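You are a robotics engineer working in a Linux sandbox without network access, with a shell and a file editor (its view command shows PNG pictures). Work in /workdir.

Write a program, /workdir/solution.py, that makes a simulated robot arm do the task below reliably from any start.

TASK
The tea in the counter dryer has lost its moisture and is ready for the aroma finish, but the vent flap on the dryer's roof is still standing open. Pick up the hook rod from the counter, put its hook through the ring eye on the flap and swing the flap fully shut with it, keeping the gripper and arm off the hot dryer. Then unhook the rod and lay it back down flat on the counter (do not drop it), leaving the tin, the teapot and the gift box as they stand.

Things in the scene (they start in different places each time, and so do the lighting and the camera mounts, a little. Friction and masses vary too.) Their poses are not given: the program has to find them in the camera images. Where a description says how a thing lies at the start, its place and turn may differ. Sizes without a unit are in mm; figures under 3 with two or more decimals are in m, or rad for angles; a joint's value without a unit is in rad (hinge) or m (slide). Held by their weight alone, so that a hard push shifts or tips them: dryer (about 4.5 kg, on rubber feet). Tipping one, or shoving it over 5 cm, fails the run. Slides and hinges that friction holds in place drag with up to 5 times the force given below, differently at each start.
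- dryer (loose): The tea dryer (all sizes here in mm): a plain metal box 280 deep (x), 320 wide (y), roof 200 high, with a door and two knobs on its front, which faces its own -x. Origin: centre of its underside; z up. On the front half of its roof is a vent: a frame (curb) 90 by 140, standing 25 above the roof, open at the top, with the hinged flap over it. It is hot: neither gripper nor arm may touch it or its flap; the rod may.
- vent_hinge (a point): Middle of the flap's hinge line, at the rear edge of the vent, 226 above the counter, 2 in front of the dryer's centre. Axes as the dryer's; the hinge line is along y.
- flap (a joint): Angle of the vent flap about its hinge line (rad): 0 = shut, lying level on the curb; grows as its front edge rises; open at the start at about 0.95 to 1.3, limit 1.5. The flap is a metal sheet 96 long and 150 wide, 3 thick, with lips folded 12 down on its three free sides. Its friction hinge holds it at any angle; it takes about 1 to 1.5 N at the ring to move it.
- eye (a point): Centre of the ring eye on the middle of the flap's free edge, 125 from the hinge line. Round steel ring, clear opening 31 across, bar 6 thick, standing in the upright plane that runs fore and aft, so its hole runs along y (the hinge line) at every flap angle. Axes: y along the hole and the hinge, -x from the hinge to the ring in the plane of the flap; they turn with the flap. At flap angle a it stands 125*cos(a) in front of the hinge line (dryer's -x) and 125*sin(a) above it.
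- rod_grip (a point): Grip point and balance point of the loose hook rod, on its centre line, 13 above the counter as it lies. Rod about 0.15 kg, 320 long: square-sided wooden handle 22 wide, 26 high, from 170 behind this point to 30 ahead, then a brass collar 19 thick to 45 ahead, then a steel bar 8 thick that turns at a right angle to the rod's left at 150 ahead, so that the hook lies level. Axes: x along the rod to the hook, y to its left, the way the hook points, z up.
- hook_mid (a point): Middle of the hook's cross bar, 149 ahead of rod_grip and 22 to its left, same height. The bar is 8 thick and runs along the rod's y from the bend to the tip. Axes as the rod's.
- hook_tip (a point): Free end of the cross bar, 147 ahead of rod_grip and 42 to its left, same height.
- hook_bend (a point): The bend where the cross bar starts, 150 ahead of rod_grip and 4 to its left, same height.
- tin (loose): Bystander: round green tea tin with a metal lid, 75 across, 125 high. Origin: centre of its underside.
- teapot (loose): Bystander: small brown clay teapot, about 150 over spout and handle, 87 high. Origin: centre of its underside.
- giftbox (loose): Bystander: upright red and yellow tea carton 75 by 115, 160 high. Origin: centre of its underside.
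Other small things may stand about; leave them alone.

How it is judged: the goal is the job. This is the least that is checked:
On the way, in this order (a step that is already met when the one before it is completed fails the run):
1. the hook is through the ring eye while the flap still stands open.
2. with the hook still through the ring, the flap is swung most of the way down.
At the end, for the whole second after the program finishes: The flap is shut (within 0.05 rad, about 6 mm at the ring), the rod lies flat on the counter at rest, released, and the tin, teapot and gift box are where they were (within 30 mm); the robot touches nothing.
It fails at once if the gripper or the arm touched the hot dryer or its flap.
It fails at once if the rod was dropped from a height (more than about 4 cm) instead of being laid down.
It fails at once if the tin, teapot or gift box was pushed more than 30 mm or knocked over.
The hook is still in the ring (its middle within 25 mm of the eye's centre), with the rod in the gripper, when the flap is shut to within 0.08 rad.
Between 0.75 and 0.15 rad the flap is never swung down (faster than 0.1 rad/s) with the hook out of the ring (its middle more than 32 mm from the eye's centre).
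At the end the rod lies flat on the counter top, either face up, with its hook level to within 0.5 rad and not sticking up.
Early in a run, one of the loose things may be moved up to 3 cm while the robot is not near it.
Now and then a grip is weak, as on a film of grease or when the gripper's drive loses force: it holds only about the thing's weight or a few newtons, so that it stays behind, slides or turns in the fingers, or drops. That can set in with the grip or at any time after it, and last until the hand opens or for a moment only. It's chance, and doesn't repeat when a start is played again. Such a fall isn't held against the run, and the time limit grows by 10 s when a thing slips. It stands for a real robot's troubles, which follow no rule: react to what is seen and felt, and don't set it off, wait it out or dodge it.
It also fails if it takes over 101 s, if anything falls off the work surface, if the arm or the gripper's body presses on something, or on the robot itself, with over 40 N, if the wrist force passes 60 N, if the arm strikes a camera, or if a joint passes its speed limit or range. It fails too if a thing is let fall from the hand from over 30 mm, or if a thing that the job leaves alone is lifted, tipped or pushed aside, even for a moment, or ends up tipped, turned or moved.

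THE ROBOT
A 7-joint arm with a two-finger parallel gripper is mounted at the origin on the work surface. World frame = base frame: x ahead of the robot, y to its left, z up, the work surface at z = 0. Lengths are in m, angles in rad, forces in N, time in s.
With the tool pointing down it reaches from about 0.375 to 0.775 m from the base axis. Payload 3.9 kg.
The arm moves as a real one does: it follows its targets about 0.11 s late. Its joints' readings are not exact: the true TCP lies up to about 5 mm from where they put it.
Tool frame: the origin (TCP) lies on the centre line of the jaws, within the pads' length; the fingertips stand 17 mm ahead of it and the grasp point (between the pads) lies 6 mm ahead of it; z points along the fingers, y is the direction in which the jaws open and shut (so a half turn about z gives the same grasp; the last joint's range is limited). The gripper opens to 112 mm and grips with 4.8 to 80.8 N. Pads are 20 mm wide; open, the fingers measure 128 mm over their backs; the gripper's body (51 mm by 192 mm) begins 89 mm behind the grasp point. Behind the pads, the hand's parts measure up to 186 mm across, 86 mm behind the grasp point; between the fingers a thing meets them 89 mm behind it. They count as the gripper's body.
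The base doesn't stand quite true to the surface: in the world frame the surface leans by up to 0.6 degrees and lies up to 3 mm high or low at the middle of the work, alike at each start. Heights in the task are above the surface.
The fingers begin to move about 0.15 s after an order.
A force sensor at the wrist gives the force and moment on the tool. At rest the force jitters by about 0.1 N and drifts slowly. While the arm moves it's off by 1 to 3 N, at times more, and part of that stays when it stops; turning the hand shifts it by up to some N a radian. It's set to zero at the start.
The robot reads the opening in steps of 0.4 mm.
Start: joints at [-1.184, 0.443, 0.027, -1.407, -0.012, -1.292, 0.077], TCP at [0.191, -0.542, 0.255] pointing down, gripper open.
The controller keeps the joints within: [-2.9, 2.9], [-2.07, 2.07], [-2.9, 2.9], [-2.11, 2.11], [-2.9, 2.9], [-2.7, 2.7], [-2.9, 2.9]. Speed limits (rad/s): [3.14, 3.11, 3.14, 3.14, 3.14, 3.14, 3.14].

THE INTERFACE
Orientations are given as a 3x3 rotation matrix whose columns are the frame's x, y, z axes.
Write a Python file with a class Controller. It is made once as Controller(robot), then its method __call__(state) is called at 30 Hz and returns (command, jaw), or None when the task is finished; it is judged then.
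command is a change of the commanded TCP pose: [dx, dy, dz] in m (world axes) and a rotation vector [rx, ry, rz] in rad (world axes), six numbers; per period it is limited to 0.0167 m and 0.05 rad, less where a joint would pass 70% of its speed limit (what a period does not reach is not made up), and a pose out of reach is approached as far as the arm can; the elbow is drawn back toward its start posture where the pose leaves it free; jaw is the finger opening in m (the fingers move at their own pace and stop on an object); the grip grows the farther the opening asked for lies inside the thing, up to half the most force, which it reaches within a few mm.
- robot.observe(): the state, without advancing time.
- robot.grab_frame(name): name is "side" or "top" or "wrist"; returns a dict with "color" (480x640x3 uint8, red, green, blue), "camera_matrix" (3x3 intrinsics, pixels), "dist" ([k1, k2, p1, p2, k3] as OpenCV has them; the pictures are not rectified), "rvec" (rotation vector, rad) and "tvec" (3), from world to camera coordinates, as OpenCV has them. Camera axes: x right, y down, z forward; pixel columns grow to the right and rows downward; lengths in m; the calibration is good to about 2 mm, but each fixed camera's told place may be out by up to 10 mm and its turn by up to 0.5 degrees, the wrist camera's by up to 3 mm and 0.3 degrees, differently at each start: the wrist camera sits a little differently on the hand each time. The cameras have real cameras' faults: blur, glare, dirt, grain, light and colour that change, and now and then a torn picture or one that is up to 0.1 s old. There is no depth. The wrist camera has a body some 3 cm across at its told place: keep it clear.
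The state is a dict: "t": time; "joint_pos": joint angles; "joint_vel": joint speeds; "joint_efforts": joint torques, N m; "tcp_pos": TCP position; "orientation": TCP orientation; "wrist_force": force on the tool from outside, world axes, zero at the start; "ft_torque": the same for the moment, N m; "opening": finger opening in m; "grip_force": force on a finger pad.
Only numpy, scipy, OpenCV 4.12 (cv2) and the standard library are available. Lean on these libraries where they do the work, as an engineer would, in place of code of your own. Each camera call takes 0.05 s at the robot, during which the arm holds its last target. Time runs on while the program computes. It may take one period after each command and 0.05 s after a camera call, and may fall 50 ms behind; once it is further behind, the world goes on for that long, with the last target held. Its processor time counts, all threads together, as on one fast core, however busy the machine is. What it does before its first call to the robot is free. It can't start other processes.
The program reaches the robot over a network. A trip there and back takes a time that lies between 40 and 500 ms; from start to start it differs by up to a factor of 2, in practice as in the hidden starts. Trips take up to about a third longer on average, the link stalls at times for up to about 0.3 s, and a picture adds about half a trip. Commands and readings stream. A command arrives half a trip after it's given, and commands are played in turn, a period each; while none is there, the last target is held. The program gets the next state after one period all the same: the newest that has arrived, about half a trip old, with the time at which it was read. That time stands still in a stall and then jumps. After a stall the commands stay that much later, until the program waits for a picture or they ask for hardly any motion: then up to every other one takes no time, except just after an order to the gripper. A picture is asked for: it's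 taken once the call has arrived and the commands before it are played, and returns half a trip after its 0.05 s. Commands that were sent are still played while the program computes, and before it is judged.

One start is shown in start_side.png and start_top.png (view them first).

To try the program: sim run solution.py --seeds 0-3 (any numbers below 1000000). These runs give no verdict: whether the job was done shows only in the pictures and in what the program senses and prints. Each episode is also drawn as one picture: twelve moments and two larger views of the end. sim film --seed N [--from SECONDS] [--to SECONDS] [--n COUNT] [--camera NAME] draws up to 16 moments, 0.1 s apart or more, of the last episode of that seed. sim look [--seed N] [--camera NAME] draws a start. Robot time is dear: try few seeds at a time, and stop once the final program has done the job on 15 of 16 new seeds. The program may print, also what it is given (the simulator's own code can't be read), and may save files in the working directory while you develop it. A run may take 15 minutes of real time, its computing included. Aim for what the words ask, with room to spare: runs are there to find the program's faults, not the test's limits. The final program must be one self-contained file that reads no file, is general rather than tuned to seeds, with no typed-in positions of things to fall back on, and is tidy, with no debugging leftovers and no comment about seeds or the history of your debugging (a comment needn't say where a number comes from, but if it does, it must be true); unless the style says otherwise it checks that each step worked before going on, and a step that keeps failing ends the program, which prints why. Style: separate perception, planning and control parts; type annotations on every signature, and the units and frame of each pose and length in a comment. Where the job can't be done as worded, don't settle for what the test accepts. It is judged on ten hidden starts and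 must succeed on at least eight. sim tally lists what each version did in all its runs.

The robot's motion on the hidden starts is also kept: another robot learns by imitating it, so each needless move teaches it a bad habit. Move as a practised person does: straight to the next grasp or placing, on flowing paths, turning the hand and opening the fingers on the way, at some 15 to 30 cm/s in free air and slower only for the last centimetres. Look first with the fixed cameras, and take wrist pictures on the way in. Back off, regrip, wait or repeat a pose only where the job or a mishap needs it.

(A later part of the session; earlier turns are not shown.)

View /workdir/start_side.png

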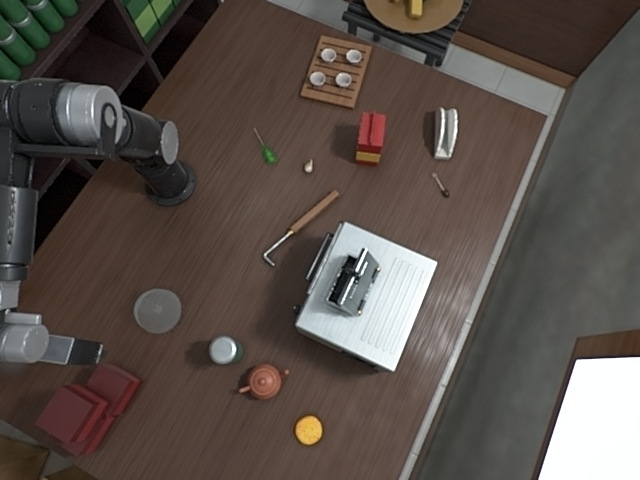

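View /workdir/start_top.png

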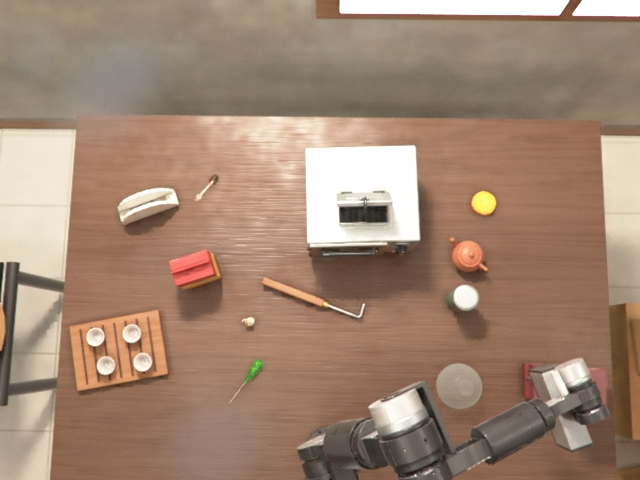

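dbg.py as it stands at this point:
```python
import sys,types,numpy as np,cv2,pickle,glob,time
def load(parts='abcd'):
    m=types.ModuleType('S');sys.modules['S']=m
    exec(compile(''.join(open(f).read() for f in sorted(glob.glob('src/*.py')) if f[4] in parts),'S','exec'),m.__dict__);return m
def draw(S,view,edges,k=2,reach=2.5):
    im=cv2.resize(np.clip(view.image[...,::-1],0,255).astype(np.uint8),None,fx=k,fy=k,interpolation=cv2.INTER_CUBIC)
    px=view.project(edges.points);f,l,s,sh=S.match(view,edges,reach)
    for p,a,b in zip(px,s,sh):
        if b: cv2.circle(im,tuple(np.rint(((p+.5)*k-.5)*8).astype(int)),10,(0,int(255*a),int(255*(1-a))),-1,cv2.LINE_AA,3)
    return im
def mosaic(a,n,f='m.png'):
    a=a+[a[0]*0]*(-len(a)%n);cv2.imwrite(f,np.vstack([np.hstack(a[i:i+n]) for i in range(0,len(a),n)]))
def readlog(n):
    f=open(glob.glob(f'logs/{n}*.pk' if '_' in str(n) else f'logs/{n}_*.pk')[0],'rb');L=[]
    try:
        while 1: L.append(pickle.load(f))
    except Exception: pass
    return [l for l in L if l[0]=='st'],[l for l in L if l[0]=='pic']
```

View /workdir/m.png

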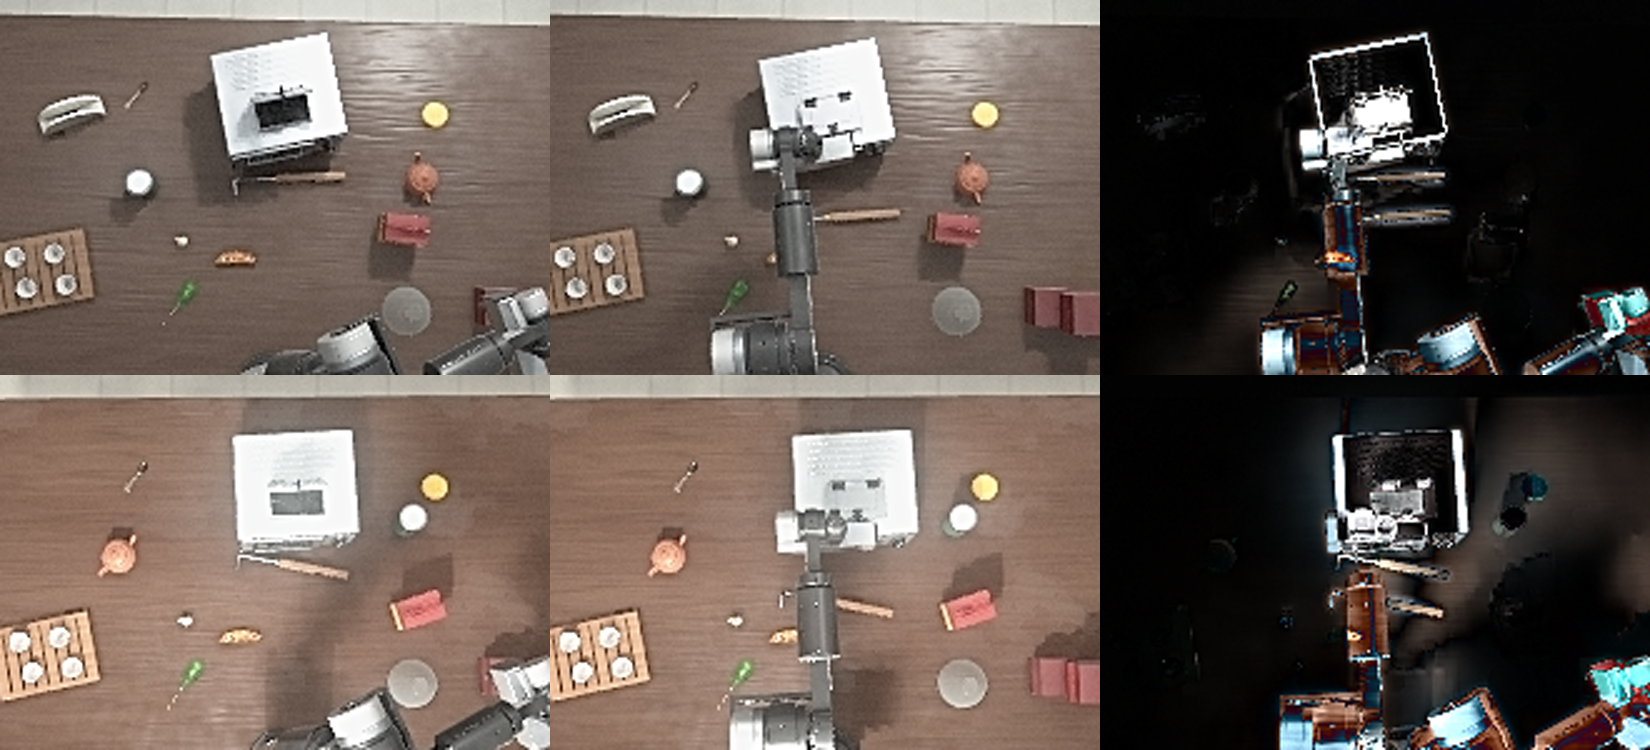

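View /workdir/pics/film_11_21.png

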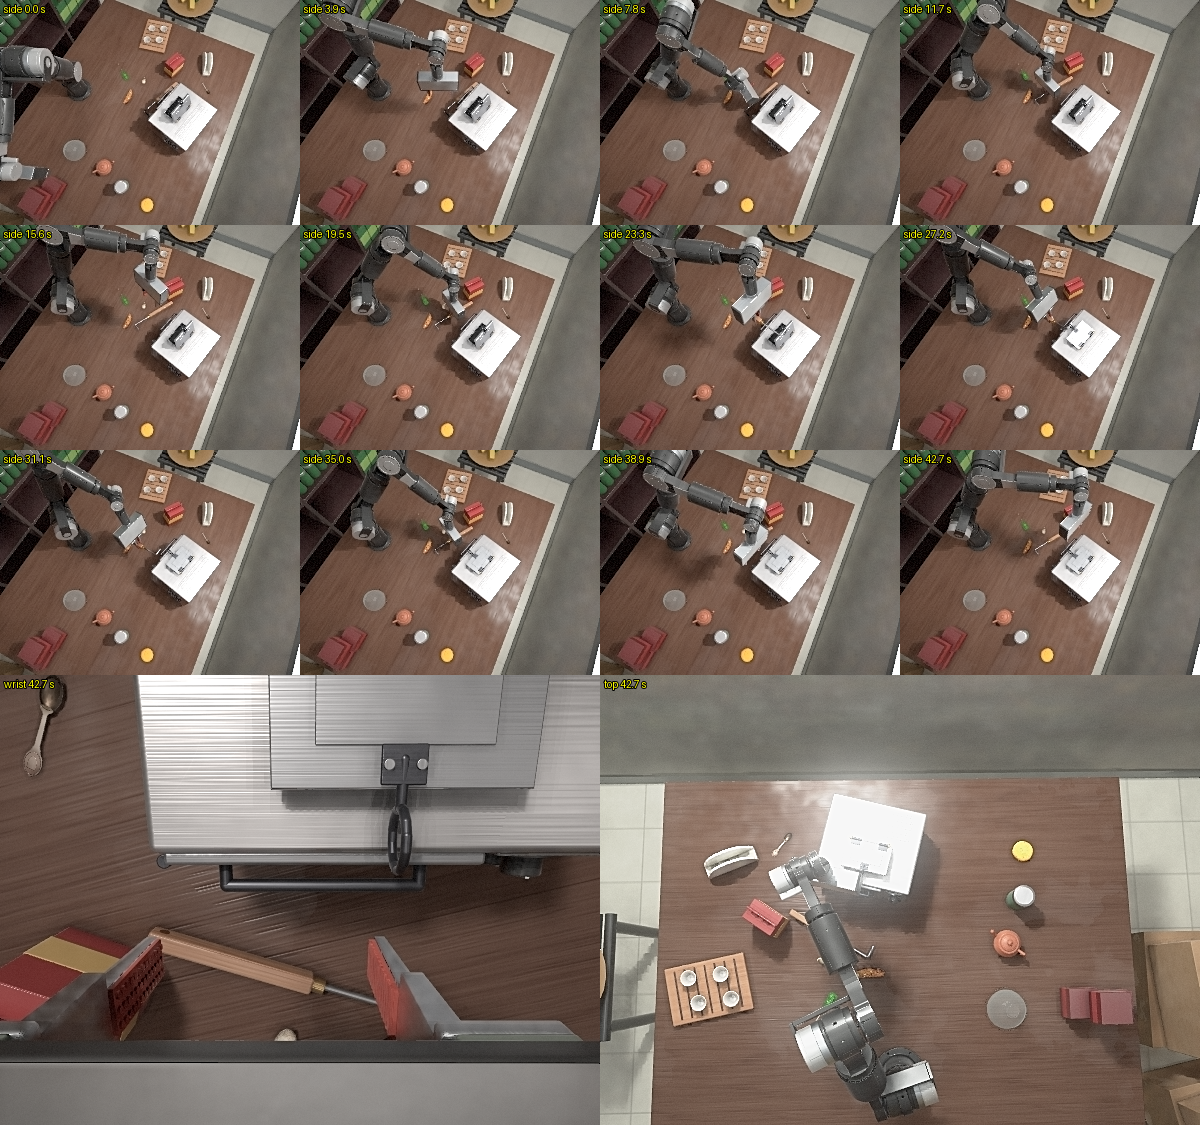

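```bash
cd /workdir && python3 -c "
import cv2,numpy as np
o=[]
for f in ('pics/film_11_21.png','pics/film_17_21.png'):
    im=cv2.imread(f);T=[im[r*225:(r+1)*225,c*300:(c+1)*300] for r in range(3) for c in range(4)]
    o.append(np.hstack([cv2.resize(x[10:220,60:240],None,fx=2.3,fy=2.3,interpolation=cv2.INTER_CUBIC) for x in (T[0],T[4],T[11],np.clip(cv2.absdiff(T[0],T[11])*2.,0,255).astype(np.uint8))]))
cv2.imwrite('m.png',np.vstack(o))"
```

View /workdir/m.png

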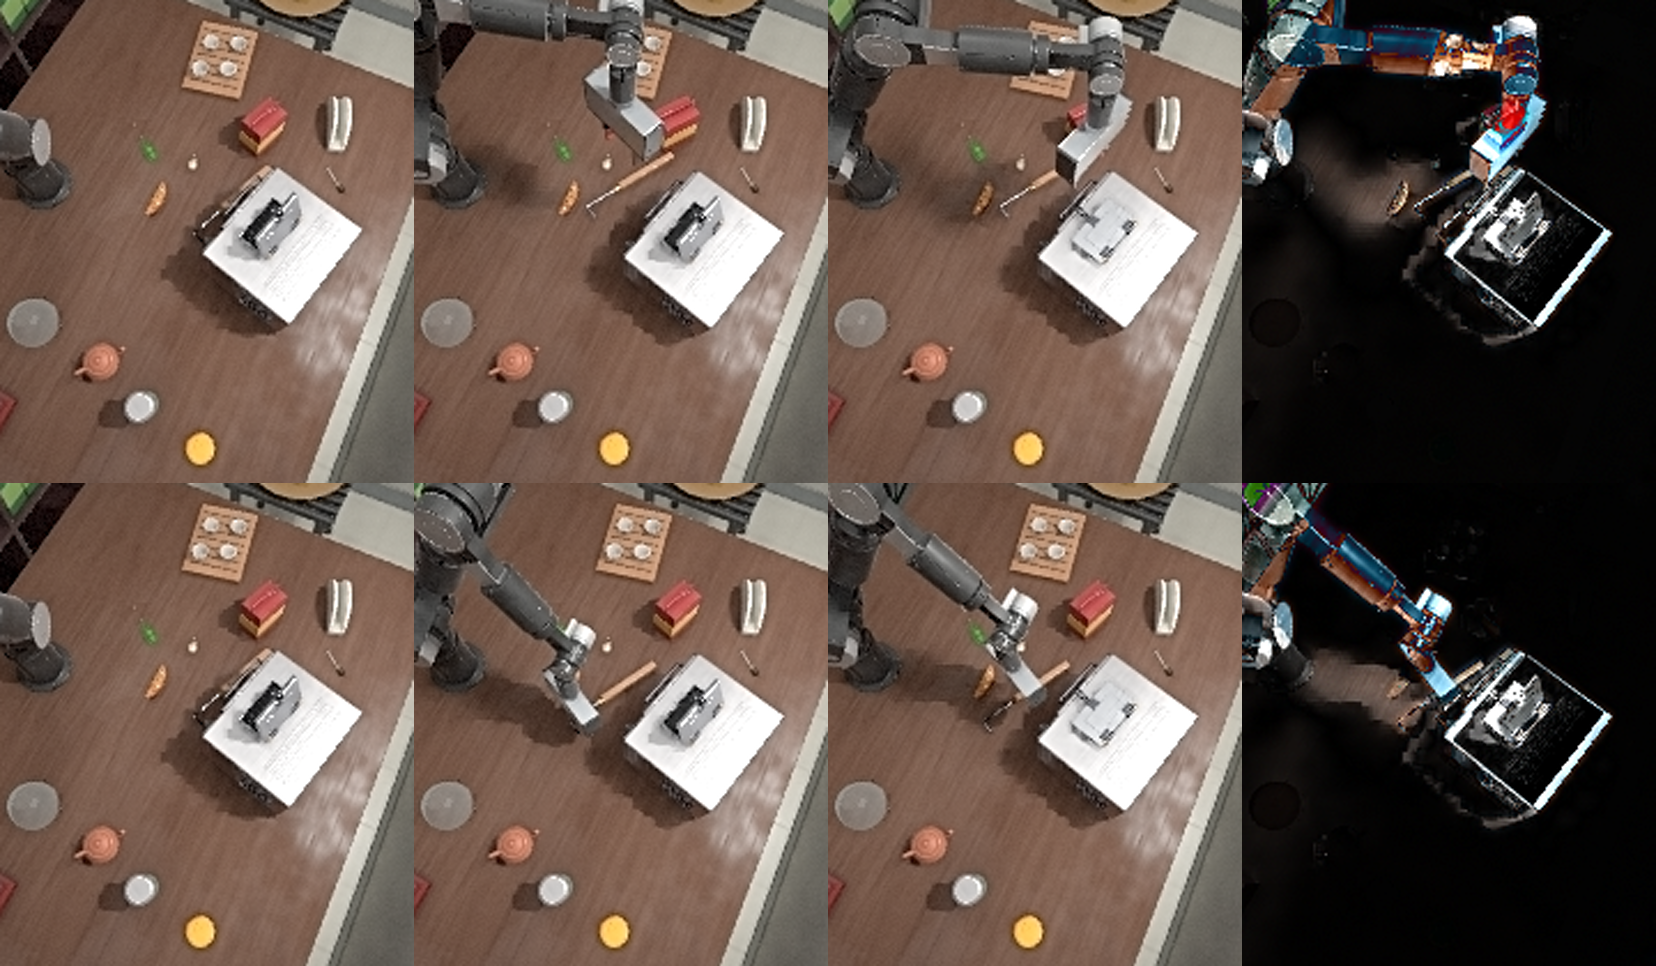

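```bash
cd /workdir && python3 -c "
from dbg import *
o=[]
for n,f in (('5_17888','pics/film_11_21.png'),('6_17892','pics/film_13_14.png'),('4_17889','pics/film_12_54.png')):
    st,p=readlog(n);a=[x for x in p if x[1]=='top'][0][2]['color'][...,::-1]
    b=cv2.resize(cv2.imread(f)[675:1125,600:],(640,480))
    o.append(np.hstack([cv2.resize(np.ascontiguousarray(x[130:410,60:580]),None,fx=1.5,fy=1.5,interpolation=cv2.INTER_CUBIC) for x in (a,b)]))
cv2.imwrite('m.png',np.vstack(o))"
```

View /workdir/m.png

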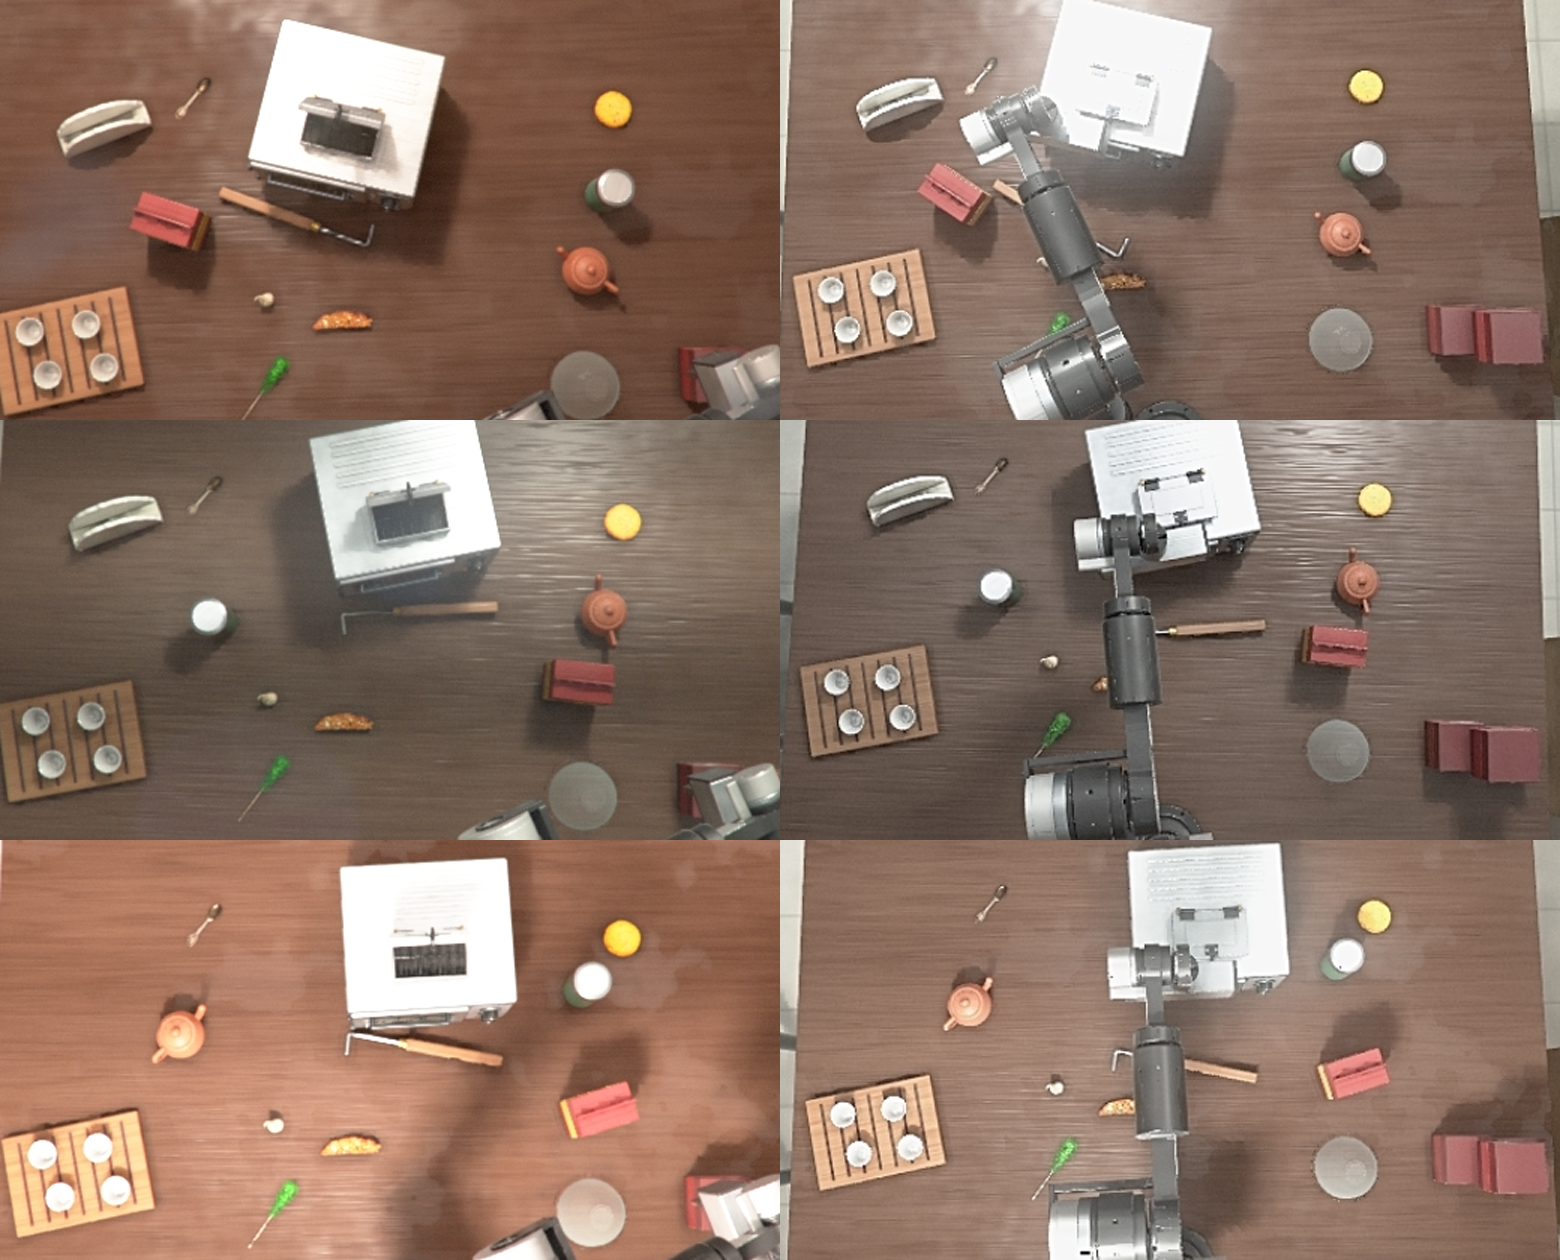

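```bash
cd /workdir && python3 -c "
from dbg import *
im=cv2.imread('pics/film_11_21.png');T=[im[r*225:(r+1)*225,c*300:(c+1)*300] for r in range(3) for c in range(4)]
mosaic([cv2.resize(x[25:125,115:215],None,fx=3.5,fy=3.5,interpolation=cv2.INTER_CUBIC) for x in T],4)
S=load('abc')
st,p=readlog('5_17888');last=None
for i,(_,tag,s,tg,j) in enumerate(st):
    if tag!=last or i%12==0: print('%.1f'%s['t'],tag[8:],np.round(S.pose_from(s['tcp_pos'],s['orientation']@S.TURN_OVER,0),3),np.round(s['wrist_force'],1),round(s['opening'],3))
    last=tag
"
```

View /workdir/m.png

```text
0.0 mpt/pick_up/follow [ 1.910e-01 -5.420e-01  2.550e-01 -1.233e+00  1.000e-03  0.000e+00] [0. 0. 0.] 0.112
1.2 mpt/pick_up/follow [ 1.900e-01 -5.420e-01  2.550e-01 -1.233e+00  1.000e-03  0.000e+00] [-0.  -0.1  0. ] 0.112
1.6 mpt/pick_up/follow [ 0.209 -0.504  0.258 -1.227  0.003 -0.003] [-1.2 -0.9 -0.4] 0.112
2.0 mpt/pick_up/follow [ 2.590e-01 -3.990e-01  2.680e-01 -1.214e+00  1.000e-03 -3.000e-03] [ 0.6 -0.3 -0.6] 0.112
2.4 mpt/pick_up/follow [ 3.080e-01 -3.040e-01  2.760e-01 -1.199e+00 -1.000e-03  1.000e-03] [-1.3  1.5  2. ] 0.112
2.8 mpt/pick_up/follow [ 0.359 -0.205  0.285 -1.182 -0.004  0.004] [ 1.3 -0.2 -0.6] 0.112
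3.2 mpt/pick_up/follow [ 0.406 -0.103  0.294 -1.165 -0.002  0.006] [ 1.2  0.1 -0. ] 0.112
3.5 mpt/pick_up/follow [ 0.442 -0.031  0.302 -1.152 -0.003  0.007] [-1.3  0.7 -1.5] 0.112
4.0 mpt/pick_up/follow [ 0.496  0.078  0.312 -1.132 -0.003  0.007] [0.1 1.1 3.4] 0.112
4.2 mpt/pick_up/wait [ 0.525  0.136  0.317 -1.122 -0.003  0.007] [ 0.7 -1.1  0.4] 0.112
4.4 mpt/pick_up/wait [ 0.548  0.181  0.321 -1.112 -0.002  0.007] [1.  1.2 0.8] 0.112
4.5 mpt/pick_up/approach/follow [ 5.50e-01  1.87e-01  3.21e-01 -1.11e+00 -1.00e-03  6.00e-03] [ 0.3 -0.1  1.7] 0.112
5.5 mpt/pick_up/approach/follow [ 5.620e-01  2.080e-01  3.210e-01 -1.105e+00 -1.000e-03 -0.000e+00] [0.1 0.5 0.3] 0.112
5.9 mpt/pick_up/approach/follow [ 0.553  0.209  0.294 -1.228  0.069 -0.006] [-0.8 -0.2 -0. ] 0.112
6.3 mpt/pick_up/approach/follow [ 0.529  0.196  0.233 -1.573  0.246 -0.008] [-1.1  0.7 -1. ] 0.112
6.7 mpt/pick_up/approach/follow [ 0.505  0.184  0.173 -1.924  0.426 -0.009] [-0.2 -1.5  1.1] 0.112
7.0 mpt/pick_up/approach/wait [ 0.499  0.182  0.122 -2.142  0.542  0.004] [ 0.5  1.1 -1.4] 0.112
7.1 mpt/pick_up/approach/wait [ 0.504  0.191  0.099 -2.16   0.549  0.003] [-0.7 -1.  -2.8] 0.112
7.2 mpt/pick_up/close_on_rod/follow [ 0.507  0.2    0.078 -2.165  0.545 -0.003] [ 2.   1.4 -0.3] 0.112
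8.0 mpt/pick_up/close_on_rod/follow [ 0.517  0.21   0.058 -2.164  0.549 -0.   ] [1.  0.2 0.5] 0.112
8.4 mpt/pick_up/close_on_rod/follow [ 0.521  0.215  0.047 -2.164  0.549 -0.   ] [ 1.2 -0.4  0.1] 0.112
8.8 mpt/pick_up/close_on_rod/follow [ 0.528  0.225  0.027 -2.164  0.549 -0.   ] [ 0.8 -0.3  0.4] 0.112
9.2 mpt/pick_up/close_on_rod/follow [ 0.524  0.221  0.022 -2.148  0.486 -0.   ] [ 1.8  1.3 -0.4] 0.106
9.6 mpt/pick_up/close_on_rod/follow [ 5.080e-01  2.160e-01  2.200e-02 -2.097e+00  3.650e-01  2.000e-03] [ 1.7 -0.1  0.3] 0.089
9.8 mpt/pick_up/close_on_rod/follow [ 5.000e-01  2.130e-01  2.200e-02 -2.073e+00  3.040e-01  2.000e-03] [ 2.2 -0.4 -0.1] 0.081
10.4 mpt/pick_up/close_on_rod/wait [ 0.483  0.205  0.021 -2.024  0.175 -0.   ] [ 1.  -0.3  0.3] 0.063
10.4 mpt/pick_up/close_on_rod/wait [ 0.482  0.205  0.021 -2.023  0.173  0.   ] [ 1.2 -0.1  0.6] 0.063
10.8 mpt/pick_up/close_on_rod/wait [ 0.465  0.198  0.02  -1.97   0.041  0.   ] [ 0.4 -1.1  0.5] 0.045
10.9 mpt/pick_up/let_go/wait [ 0.464  0.197  0.02  -1.966  0.031  0.   ] [ 1.2 -0.3 -0.6] 0.044
12.4 mpt/pick_up/let_go/wait [ 4.600e-01  1.950e-01  2.000e-02 -1.954e+00 -1.000e-03 -0.000e+00] [ 0.4 -0.7 -1.4] 0.018
12.7 mpt/pick_up/follow [ 4.600e-01  1.960e-01  2.000e-02 -1.953e+00 -1.000e-03  0.000e+00] [ 0.1 -0.4  0.3] 0.028
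12.9 mpt/pick_up/follow [ 4.600e-01  1.950e-01  2.000e-02 -1.954e+00 -1.000e-03  0.000e+00] [ 0.  -0.7  0.3] 0.046
13.2 mpt/pick_up/follow [ 0.46   0.195  0.025 -1.954 -0.     0.002] [-0.  -0.5 -0.5] 0.046
13.7 mpt/pick_up/follow [ 0.458  0.194  0.118 -1.956 -0.002 -0.004] [-2.4 -2.1  0.5] 0.046
14.1 mpt/pick_up/follow [ 4.590e-01  1.930e-01  2.280e-01 -1.957e+00 -3.000e-03 -1.000e-03] [-0.2 -0.1 -2. ] 0.046
14.2 mpt/pick_up/wait [ 4.610e-01  1.940e-01  2.530e-01 -1.954e+00 -2.000e-03 -1.000e-03] [ 2.6 -0.6  1.1] 0.047
14.4 mpt/pick_up/approach/follow [ 4.770e-01  1.900e-01  3.000e-01 -1.956e+00  1.000e-03  2.000e-03] [ 0.9 -0.6  0.1] 0.064
15.1 mpt/pick_up/approach/follow [ 4.880e-01  1.880e-01  3.210e-01 -1.953e+00 -1.000e-03 -0.000e+00] [ 0.3 -0.5  0.1] 0.088
15.6 mpt/pick_up/approach/follow [ 4.890e-01  1.880e-01  3.210e-01 -1.954e+00 -1.000e-03 -0.000e+00] [ 0.7 -0.7 -0. ] 0.088
15.9 mpt/pick_up/approach/follow [ 4.900e-01  1.940e-01  2.880e-01 -1.995e+00 -1.000e-03  2.000e-03] [2.6 0.4 1.4] 0.083
16.3 mpt/pick_up/approach/follow [ 0.487  0.222  0.181 -2.093 -0.004  0.005] [ 3.2 -1.9 -1.6] 0.061
16.5 mpt/pick_up/approach/wait [ 0.486  0.229  0.139 -2.115 -0.003  0.005] [ 0.5 -2.1  0.3] 0.054
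16.7 mpt/pick_up/close_on_rod/follow [ 0.484  0.233  0.093 -2.117 -0.005  0.003] [-0.6 -0.4 -0.4] 0.05
17.3 mpt/pick_up/close_on_rod/follow [ 4.820e-01  2.360e-01  6.000e-02 -2.119e+00 -2.000e-03 -1.000e-03] [ 0.3 -0.7  0.3] 0.05
17.7 mpt/pick_up/close_on_rod/follow [ 4.82e-01  2.36e-01  5.90e-02 -2.12e+00 -0.00e+00 -1.00e-03] [ 0.5 -0.9  0.3] 0.05
18.1 mpt/pick_up/close_on_rod/follow [ 0.482  0.235  0.039 -2.119 -0.    -0.   ] [ 0.5 -1.2  0.4] 0.05
18.2 mpt/pick_up/close_on_rod/wait [ 4.820e-01  2.350e-01  2.800e-02 -2.119e+00 -1.000e-03 -0.000e+00] [-0.  -0.9  0.9] 0.05
18.5 mpt/pick_up/close_on_rod/wait [ 4.810e-01  2.350e-01  2.000e-02 -2.119e+00 -2.000e-03 -1.000e-03] [ 0.4 -1.  -0.1] 0.05
18.7 mpt/shut_flap/follow [ 4.820e-01  2.350e-01  1.900e-02 -2.119e+00 -3.000e-03 -1.000e-03] [ 0.7 -0.5  0. ] 0.038
19.6 mpt/shut_flap/follow [ 4.820e-01  2.350e-01  1.900e-02 -2.119e+00 -4.000e-03 -1.000e-03] [-2.8 -1.4 15.8] 0.022
20.0 mpt/shut_flap/follow [ 0.48   0.234  0.024 -2.118 -0.007 -0.003] [ 1.7 -0.2 -1.3] 0.022
20.4 mpt/shut_flap/follow [ 0.479  0.234  0.112 -2.118 -0.009 -0.006] [ 0.5 -0.5 -1.8] 0.022
20.8 mpt/shut_flap/follow [ 0.48   0.233  0.221 -2.119 -0.009 -0.003] [ 1.7  0.6 -0.7] 0.022
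21.2 mpt/shut_flap/follow [ 0.489  0.22   0.318 -1.969 -0.019 -0.002] [ 2.2  0.3 -0.1] 0.022
21.6 mpt/shut_flap/follow [ 0.512  0.178  0.356 -1.54  -0.053 -0.005] [-1.7 -1.4 -1.7] 0.022
22.0 mpt/shut_flap/follow [ 0.536  0.137  0.385 -1.099 -0.085 -0.005] [-0.2  1.5 -3.5] 0.022
22.4 mpt/shut_flap/follow [ 0.56   0.09   0.409 -0.613 -0.117 -0.009] [ 1.   1.4 -1.3] 0.022
22.5 mpt/shut_flap/wait [ 0.564  0.083  0.412 -0.546 -0.123 -0.009] [ 0.4 -0.9 -1.7] 0.022
22.7 mpt/shut_flap/hook_ring/follow [ 0.574  0.063  0.417 -0.361 -0.139 -0.011] [ 0.4 -0.2 -1.6] 0.022
23.4 mpt/shut_flap/hook_ring/follow [ 0.581  0.057  0.423 -0.274 -0.151 -0.001] [-0.2  0.7 -1.5] 0.022
23.8 mpt/shut_flap/hook_ring/follow [ 0.583  0.058  0.422 -0.272 -0.157  0.003] [ 0.8  0.7 -1. ] 0.022
24.2 mpt/shut_flap/hook_ring/follow [ 0.568  0.065  0.354 -0.257 -0.154  0.001] [-1.   0.5 -1.1] 0.022
24.6 mpt/shut_flap/hook_ring/follow [ 0.565  0.087  0.326 -0.255 -0.153  0.004] [-0.7  0.2 -1. ] 0.022
24.6 mpt/shut_flap/hook_ring/wait [ 0.566  0.089  0.326 -0.255 -0.154  0.004] [-0.8  0.4 -1.5] 0.022
25.0 mpt/shut_flap/_/swing/follow [ 0.573  0.109  0.325 -0.256 -0.152  0.001] [ 0.6  0.8 -1.4] 0.022
25.4 mpt/shut_flap/_/swing/follow [ 0.573  0.113  0.325 -0.254 -0.153 -0.001] [-0.4  0.1 -1.6] 0.022
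25.8 mpt/shut_flap/_/swing/follow [ 0.554  0.118  0.31  -0.254 -0.154 -0.003] [ 3.1 -0.6  2.5] 0.022
26.2 mpt/shut_flap/_/swing/follow [ 0.526  0.127  0.275 -0.256 -0.207  0.001] [ 0.8 -0.1  3.6] 0.022
26.6 mpt/shut_flap/_/swing/follow [ 0.511  0.131  0.233 -0.256 -0.274  0.001] [1.8 1.5 4. ] 0.022
26.9 mpt/shut_flap/_/swing/follow [ 0.507  0.132  0.201 -0.258 -0.334  0.007] [0.8 1.1 4.3] 0.022
27.4 mpt/shut_flap/_/swing/follow [ 0.505  0.131  0.167 -0.255 -0.352  0.001] [1.5 0.3 2.9] 0.022
27.8 mpt/shut_flap/_/swing/follow [ 0.505  0.13   0.164 -0.254 -0.353 -0.001] [2.  0.3 3.2] 0.022
28.2 mpt/shut_flap/_/swing/follow [ 0.504  0.13   0.161 -0.255 -0.352 -0.   ] [3.7 0.1 2.7] 0.022
28.6 mpt/shut_flap/_/swing/follow [ 0.503  0.131  0.157 -0.255 -0.351  0.   ] [ 3.6 -0.8  3.1] 0.022
29.0 mpt/shut_flap/_/swing/follow [ 0.503  0.131  0.154 -0.255 -0.352  0.   ] [ 3.7 -0.1  4.1] 0.022
29.2 mpt/shut_flap/unhook/follow [ 0.503  0.131  0.152 -0.255 -0.352  0.001] [ 4.5 -0.5  5.5] 0.022
29.4 mpt/shut_flap/unhook/follow [ 0.503  0.131  0.151 -0.254 -0.352  0.001] [ 5.2 -0.5  5.5] 0.022
29.8 mpt/shut_flap/unhook/follow [ 0.503  0.131  0.149 -0.252 -0.352  0.001] [ 7.1 -1.1  6.2] 0.022
30.2 mpt/shut_flap/unhook/follow [ 0.506  0.125  0.159 -0.249 -0.346 -0.006] [ 0.9  1.2 -1.2] 0.022
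30.6 mpt/lay_down/follow [ 0.499  0.093  0.162 -0.254 -0.351 -0.   ] [ 0.7 -1.1 -1.5] 0.022
31.4 mpt/lay_down/follow [ 0.449  0.096  0.177 -0.257 -0.353  0.003] [-0.2  0.6 -1.5] 0.022
31.8 mpt/lay_down/follow [ 0.448  0.096  0.177 -0.26  -0.35   0.002] [ 1.7 -0.3 -0.6] 0.022
32.2 mpt/lay_down/follow [ 0.452  0.116  0.176 -0.527 -0.28   0.   ] [-0.8  0.6 -2.7] 0.022
32.6 mpt/lay_down/follow [ 0.459  0.146  0.178 -0.919 -0.183 -0.001] [ 0.1  0.8 -2.6] 0.022
32.9 mpt/lay_down/follow [ 4.660e-01  1.780e-01  1.800e-01 -1.351e+00 -7.400e-02 -1.000e-03] [ 0.1 -0.9 -1.4] 0.022
33.4 mpt/lay_down/follow [ 0.477  0.222  0.181 -1.936  0.073 -0.006] [ 0.3 -0.8 -1.7] 0.022
33.8 mpt/lay_down/follow [ 4.820e-01  2.360e-01  1.490e-01 -2.117e+00  1.270e-01  2.000e-03] [-0.4  0.1 -0.4] 0.022
34.1 mpt/lay_down/let_go/wait [ 4.810e-01  2.360e-01  7.000e-02 -2.117e+00  1.230e-01 -1.000e-03] [-0.1  0.3 -3. ] 0.022
34.2 mpt/lay_down/let_go/wait [ 4.810e-01  2.360e-01  5.800e-02 -2.117e+00  1.230e-01 -1.000e-03] [ 0.5  0.9 -3.2] 0.022
34.6 mpt/lay_down/let_go/wait [ 4.81e-01  2.35e-01  2.50e-02 -2.12e+00  1.27e-01 -2.00e-03] [ 0.4 -0.7 -1.1] 0.022
34.8 mpt/lay_down/follow [ 4.81e-01  2.34e-01  2.30e-02 -2.12e+00  1.25e-01 -2.00e-03] [ 0.7 -0.7  0.4] 0.031
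35.0 mpt/lay_down/follow [ 0.48   0.233  0.021 -2.12   0.121 -0.003] [-0.  -1.   0.2] 0.046
35.4  [ 4.820e-01  2.340e-01  2.800e-02 -2.119e+00  1.270e-01  2.000e-03] [ 1.3 -1.  -0.4] 0.046
35.4  [ 4.81e-01  2.33e-01  3.30e-02 -2.12e+00  1.24e-01 -1.00e-03] [-0.  -1.  -0.4] 0.046
35.8  [ 0.482  0.233  0.075 -2.122  0.127 -0.   ] [ 1.  -0.6 -0.4] 0.046
36.2  [ 0.48   0.235  0.129 -2.117  0.091 -0.004] [-0.   0.3 -0.3] 0.046
36.6  [ 4.820e-01  2.320e-01  2.340e-01 -2.123e+00  3.500e-02  1.000e-03] [-0.4 -0.2 -0.1] 0.046
37.0  [ 4.950e-01  2.040e-01  3.010e-01 -1.828e+00 -1.000e-03  3.000e-03] [ 1.8  0.9 -0.4] 0.052
37.4  [ 0.518  0.153  0.302 -1.375 -0.002  0.005] [ 0.5 -0.8 -0.6] 0.065
37.8  [ 0.536  0.103  0.302 -0.938 -0.005  0.005] [-0.1  0.5 -0.4] 0.078
38.1  [ 0.555  0.059  0.303 -0.549 -0.01   0.004] [ 0.2  0.6 -1.6] 0.089
38.2  [ 0.557  0.052  0.303 -0.494 -0.01   0.004] [-0.9 -0.1 -0.7] 0.09
38.5  [ 0.568  0.026  0.302 -0.272 -0.01   0.001] [ 0.   0.4 -0.2] 0.099
39.2  [ 0.57   0.023  0.297 -0.254 -0.002 -0.001] [-0.2  0.2  0.3] 0.1
39.6  [ 0.57   0.022  0.297 -0.255 -0.002 -0.   ] [-0.4 -0.1  0.6] 0.1
40.0  [ 0.582  0.064  0.297 -0.265 -0.     0.002] [-0.4 -2.1  0.6] 0.1
40.2  [ 0.6    0.133  0.297 -0.261  0.     0.002] [-2.5  0.6  0.1] 0.1
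40.4  [ 0.61   0.175  0.296 -0.259  0.001  0.003] [-1.7  1.6 -1. ] 0.1
40.6  [ 0.615  0.195  0.296 -0.257  0.001  0.001] [-0.5  2.2  0.1] 0.1
```

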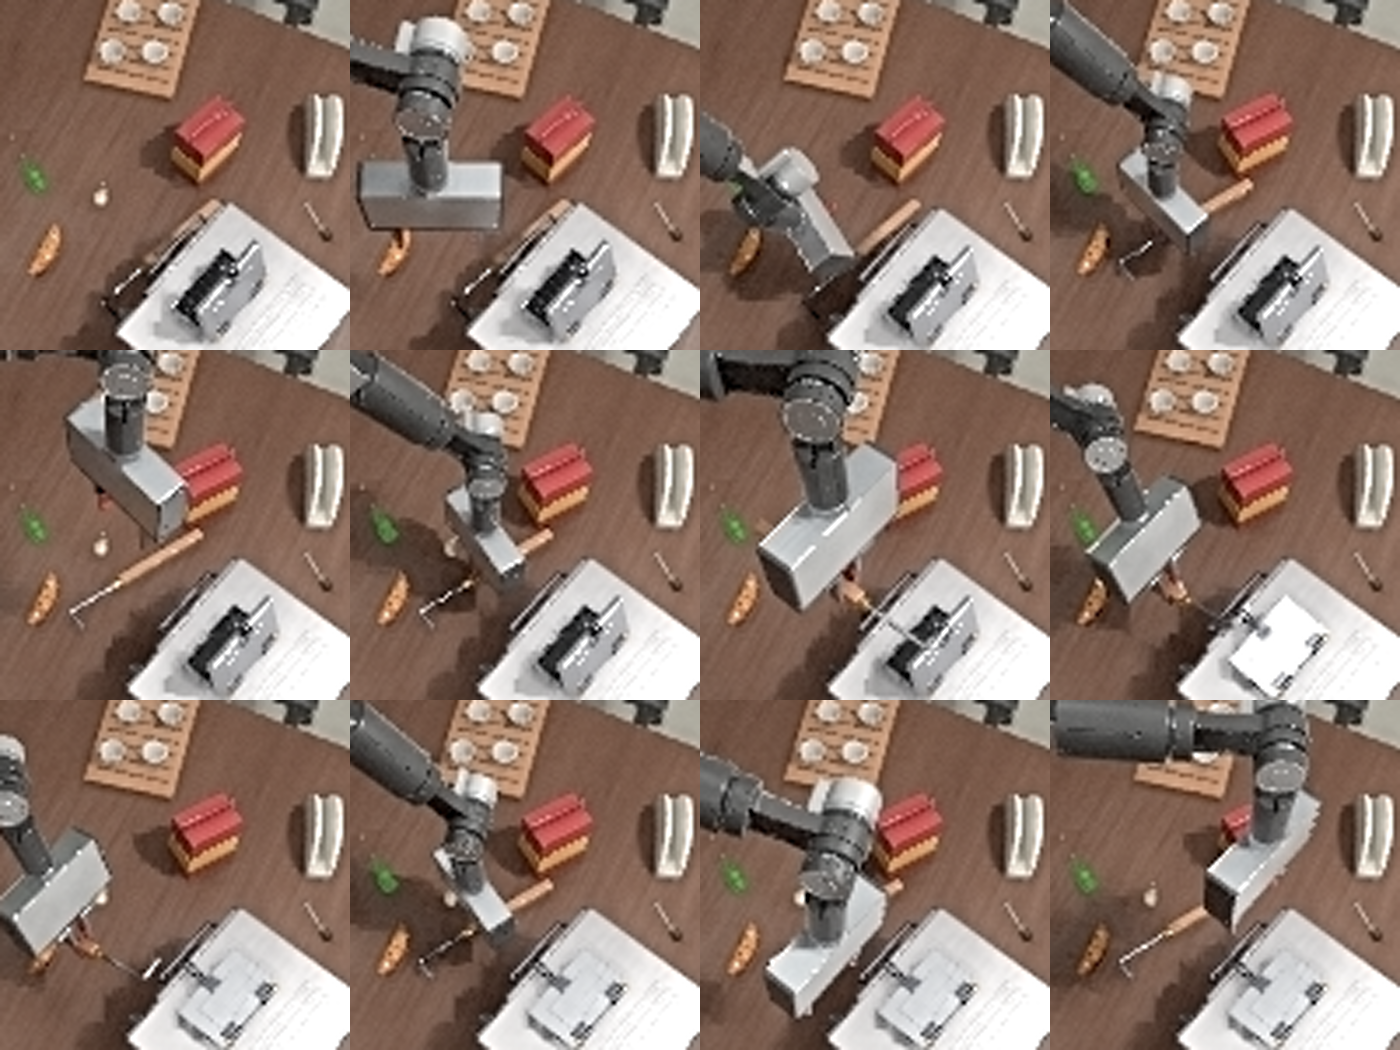

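```bash
cd /workdir && cat t2.py pics.py; ls looks | wc -l; ls data | head -30; nproc
```

```bash
cd /workdir && python3 -c "
from dbg import *
import os
o=[]
for f in sorted(os.listdir('logs'),key=lambda f:int(f.split('_')[0])):
    st,p=readlog(f[:-3]);w=[x for x in p if x[1]=='wrist']
    print(f,[x[4] if len(x)>4 else '?' for x in p])
    o.append(cv2.resize(w[0][2]['color'][...,::-1],(480,360)))
mosaic(o,4)"
```

View /workdir/m.png

```text
from dbg import *
import os
S=load('abc');np.set_printoptions(precision=3,suppress=True,linewidth=200)
d=pickle.load(open(glob.glob('data/s1_*')[0],'rb'))
if not os.path.exists('data/scenes.pk') or len(sys.argv)>1:
    L=[]
    for i in range(64):
        f=dict(d['top']);f['color']=cv2.imread(f'looks/top_{i}.png')[...,::-1].copy();v=S.View(f);v.centre[0]-=.015
        D,q=S.find_dryer(v);D,q2=S.fit_dryer(v,D,1,(3,2))
        R,r=S.find_rod(v);R,r2=S.fit_lying_rod(v,R,(3,2),0);c=S.find_clutter(v,D,R);L.append((D,R,vars(c),np.array([q,q2,r,r2])))
    pickle.dump(L,open('data/scenes.pk','wb'))
for i,(D,R,c,q) in enumerate(pickle.load(open('data/scenes.pk','rb'))):
    sc=S.Scene(D,R,S.Clutter(**c));t=time.time();g=S.plan_grasp(sc);t=time.time()-t
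    rel=S.compose(S.invert(D),R);s=f'{i} {q.round(2)} r={np.hypot(*R[:2]):.2f} rel={rel[[0,1,3,5]]} t={t:.2f} '
    if g is None: print(s,'NONE');continue
    e=S.compose(S.invert(R),g.entry);f=S.compose(S.invert(R),g.final)
    held=S.pose(z=-.009);res='t %.2f'%t
    if g.spot:
        sc.rod=S.compose(g.final,S.pose(-g.spot,0,-S.GRASP_HEIGHT));b0=sc.brushing(sc.rod);t=time.time();sh=S.plan_drag(sc,g.final);t=time.time()-t;sc.rod=S.moved(sc.rod,sh);g2=S.plan_grasp(sc)
        print(i,f'DRAG sp {g.spot} cost {g.cost:.2f} tw {e[3]:.2f} ln {e[4]:.2f} dr {f[1]:.2f} yaw {f[3]:.2f} brush {b0:.2f}',sh,res,f'{t:.2f} then',g2.spot,g2.tight,round(g2.cost,2));continue
    p=S.swing_pitch(sc,held);un=S.moved(S.swing_pose(D,held,0,p),S.axes(D)@(-.05,-.047,.015))
    for hi in (S.look_pose(D,held,1.12),un):
        t=time.time();vi=S.plan_carry(sc,g.final,hi,held);t=time.time()-t
        tr=S.trajectory(g.final,0,S.flowing(vi+[hi]))[::2]
        rp=np.vstack([S.place(S.compose(h[:6],held),S.ROD_POINTS) for h in tr]);hp=np.vstack([S.hand_points(h[:6],.022) for h in tr])
        res+=f' | rod {sc.dryer_gap(rp):.3f} {sc.clutter.distance(rp).min():.3f} hand {sc.dryer_gap(hp):.3f} {sc.clutter.distance(hp).min():.3f} z {vi[2][2]:.2f} ret {np.linalg.norm(vi[1][:2]-g.final[:2]):.2f} T {len(tr)/15:.1f} {"" if all(S.reachable(h[:6]) for h in tr) else "UNR"} {t:.2f}'
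    print(i,f'sp {g.spot} {"T" if g.tight else " "} gap {min(sc.dryer_gap(S.hand_points(h,w)) for h,w in((g.entry,g.opening),(g.near,g.opening),(g.final,.036))):.3f} tw {e[3]:.2f} ln {e[4]:.2f} dr {f[1]:.2f} p {p:.2f}',res)
from dbg import *
a=[]
for n in sys.argv[1:]:
    a+=[cv2.putText(p[2]['color'][...,::-1].copy(),f'{n} {p[3]["t"]:.1f}',(5,470),0,1,(0,255,255),2) for p in readlog(n)[1] if p[1]=='wrist']
mosaic([cv2.resize(x,(480,360),interpolation=cv2.INTER_AREA) for x in a],4)
128
exp1.pk
exp2.pk
s0_1127.pk
s1_4077.pk
s2_4238.pk
scenes.pk
4
```

```text
0_12635.pk ['__call__', 'run', 'run', 'run', '__call__', 'run', 'run', '__call__']
1_13798.pk ['survey', 'wrist_view', 'wrist_view', 'wrist_view', 'wrist_view', 'wrist_view', 'flap_angle_from_side']
2_13795.pk ['survey', 'wrist_view', 'wrist_view', 'wrist_view', 'wrist_view', 'flap_angle_from_side']
3_13797.pk ['survey', 'wrist_view', 'wrist_view', 'wrist_view', 'flap_angle_from_side']
4_17889.pk ['survey', 'wrist_view', 'wrist_view', 'wrist_view', 'wrist_view', 'wrist_view', 'wrist_view', 'flap_angle_from_side', 'wrist_view', 'wrist_view']
5_17888.pk ['survey', 'wrist_view', 'wrist_view', 'wrist_view', 'wrist_view', 'wrist_view', 'wrist_view', 'wrist_view', 'wrist_view', 'flap_angle_from_side', 'wrist_view', 'wrist_view']
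6_17892.pk ['survey', 'wrist_view', 'wrist_view', 'wrist_view', 'wrist_view', 'wrist_view', 'flap_angle_from_side', 'wrist_view', 'wrist_view']
7_24556.pk ['survey', 'survey', 'wrist_view']
8_24558.pk ['survey', 'survey', 'wrist_view', 'wrist_view', 'wrist_view', 'wrist_view', 'wrist_view', 'flap_angle_from_side']
9_24557.pk ['survey', 'survey', 'wrist_view', 'wrist_view', 'wrist_view', 'flap_angle_from_side']
10_24555.pk ['survey', 'survey', 'wrist_view', 'wrist_view', 'wrist_view', 'wrist_view', 'flap_angle_from_side']
```

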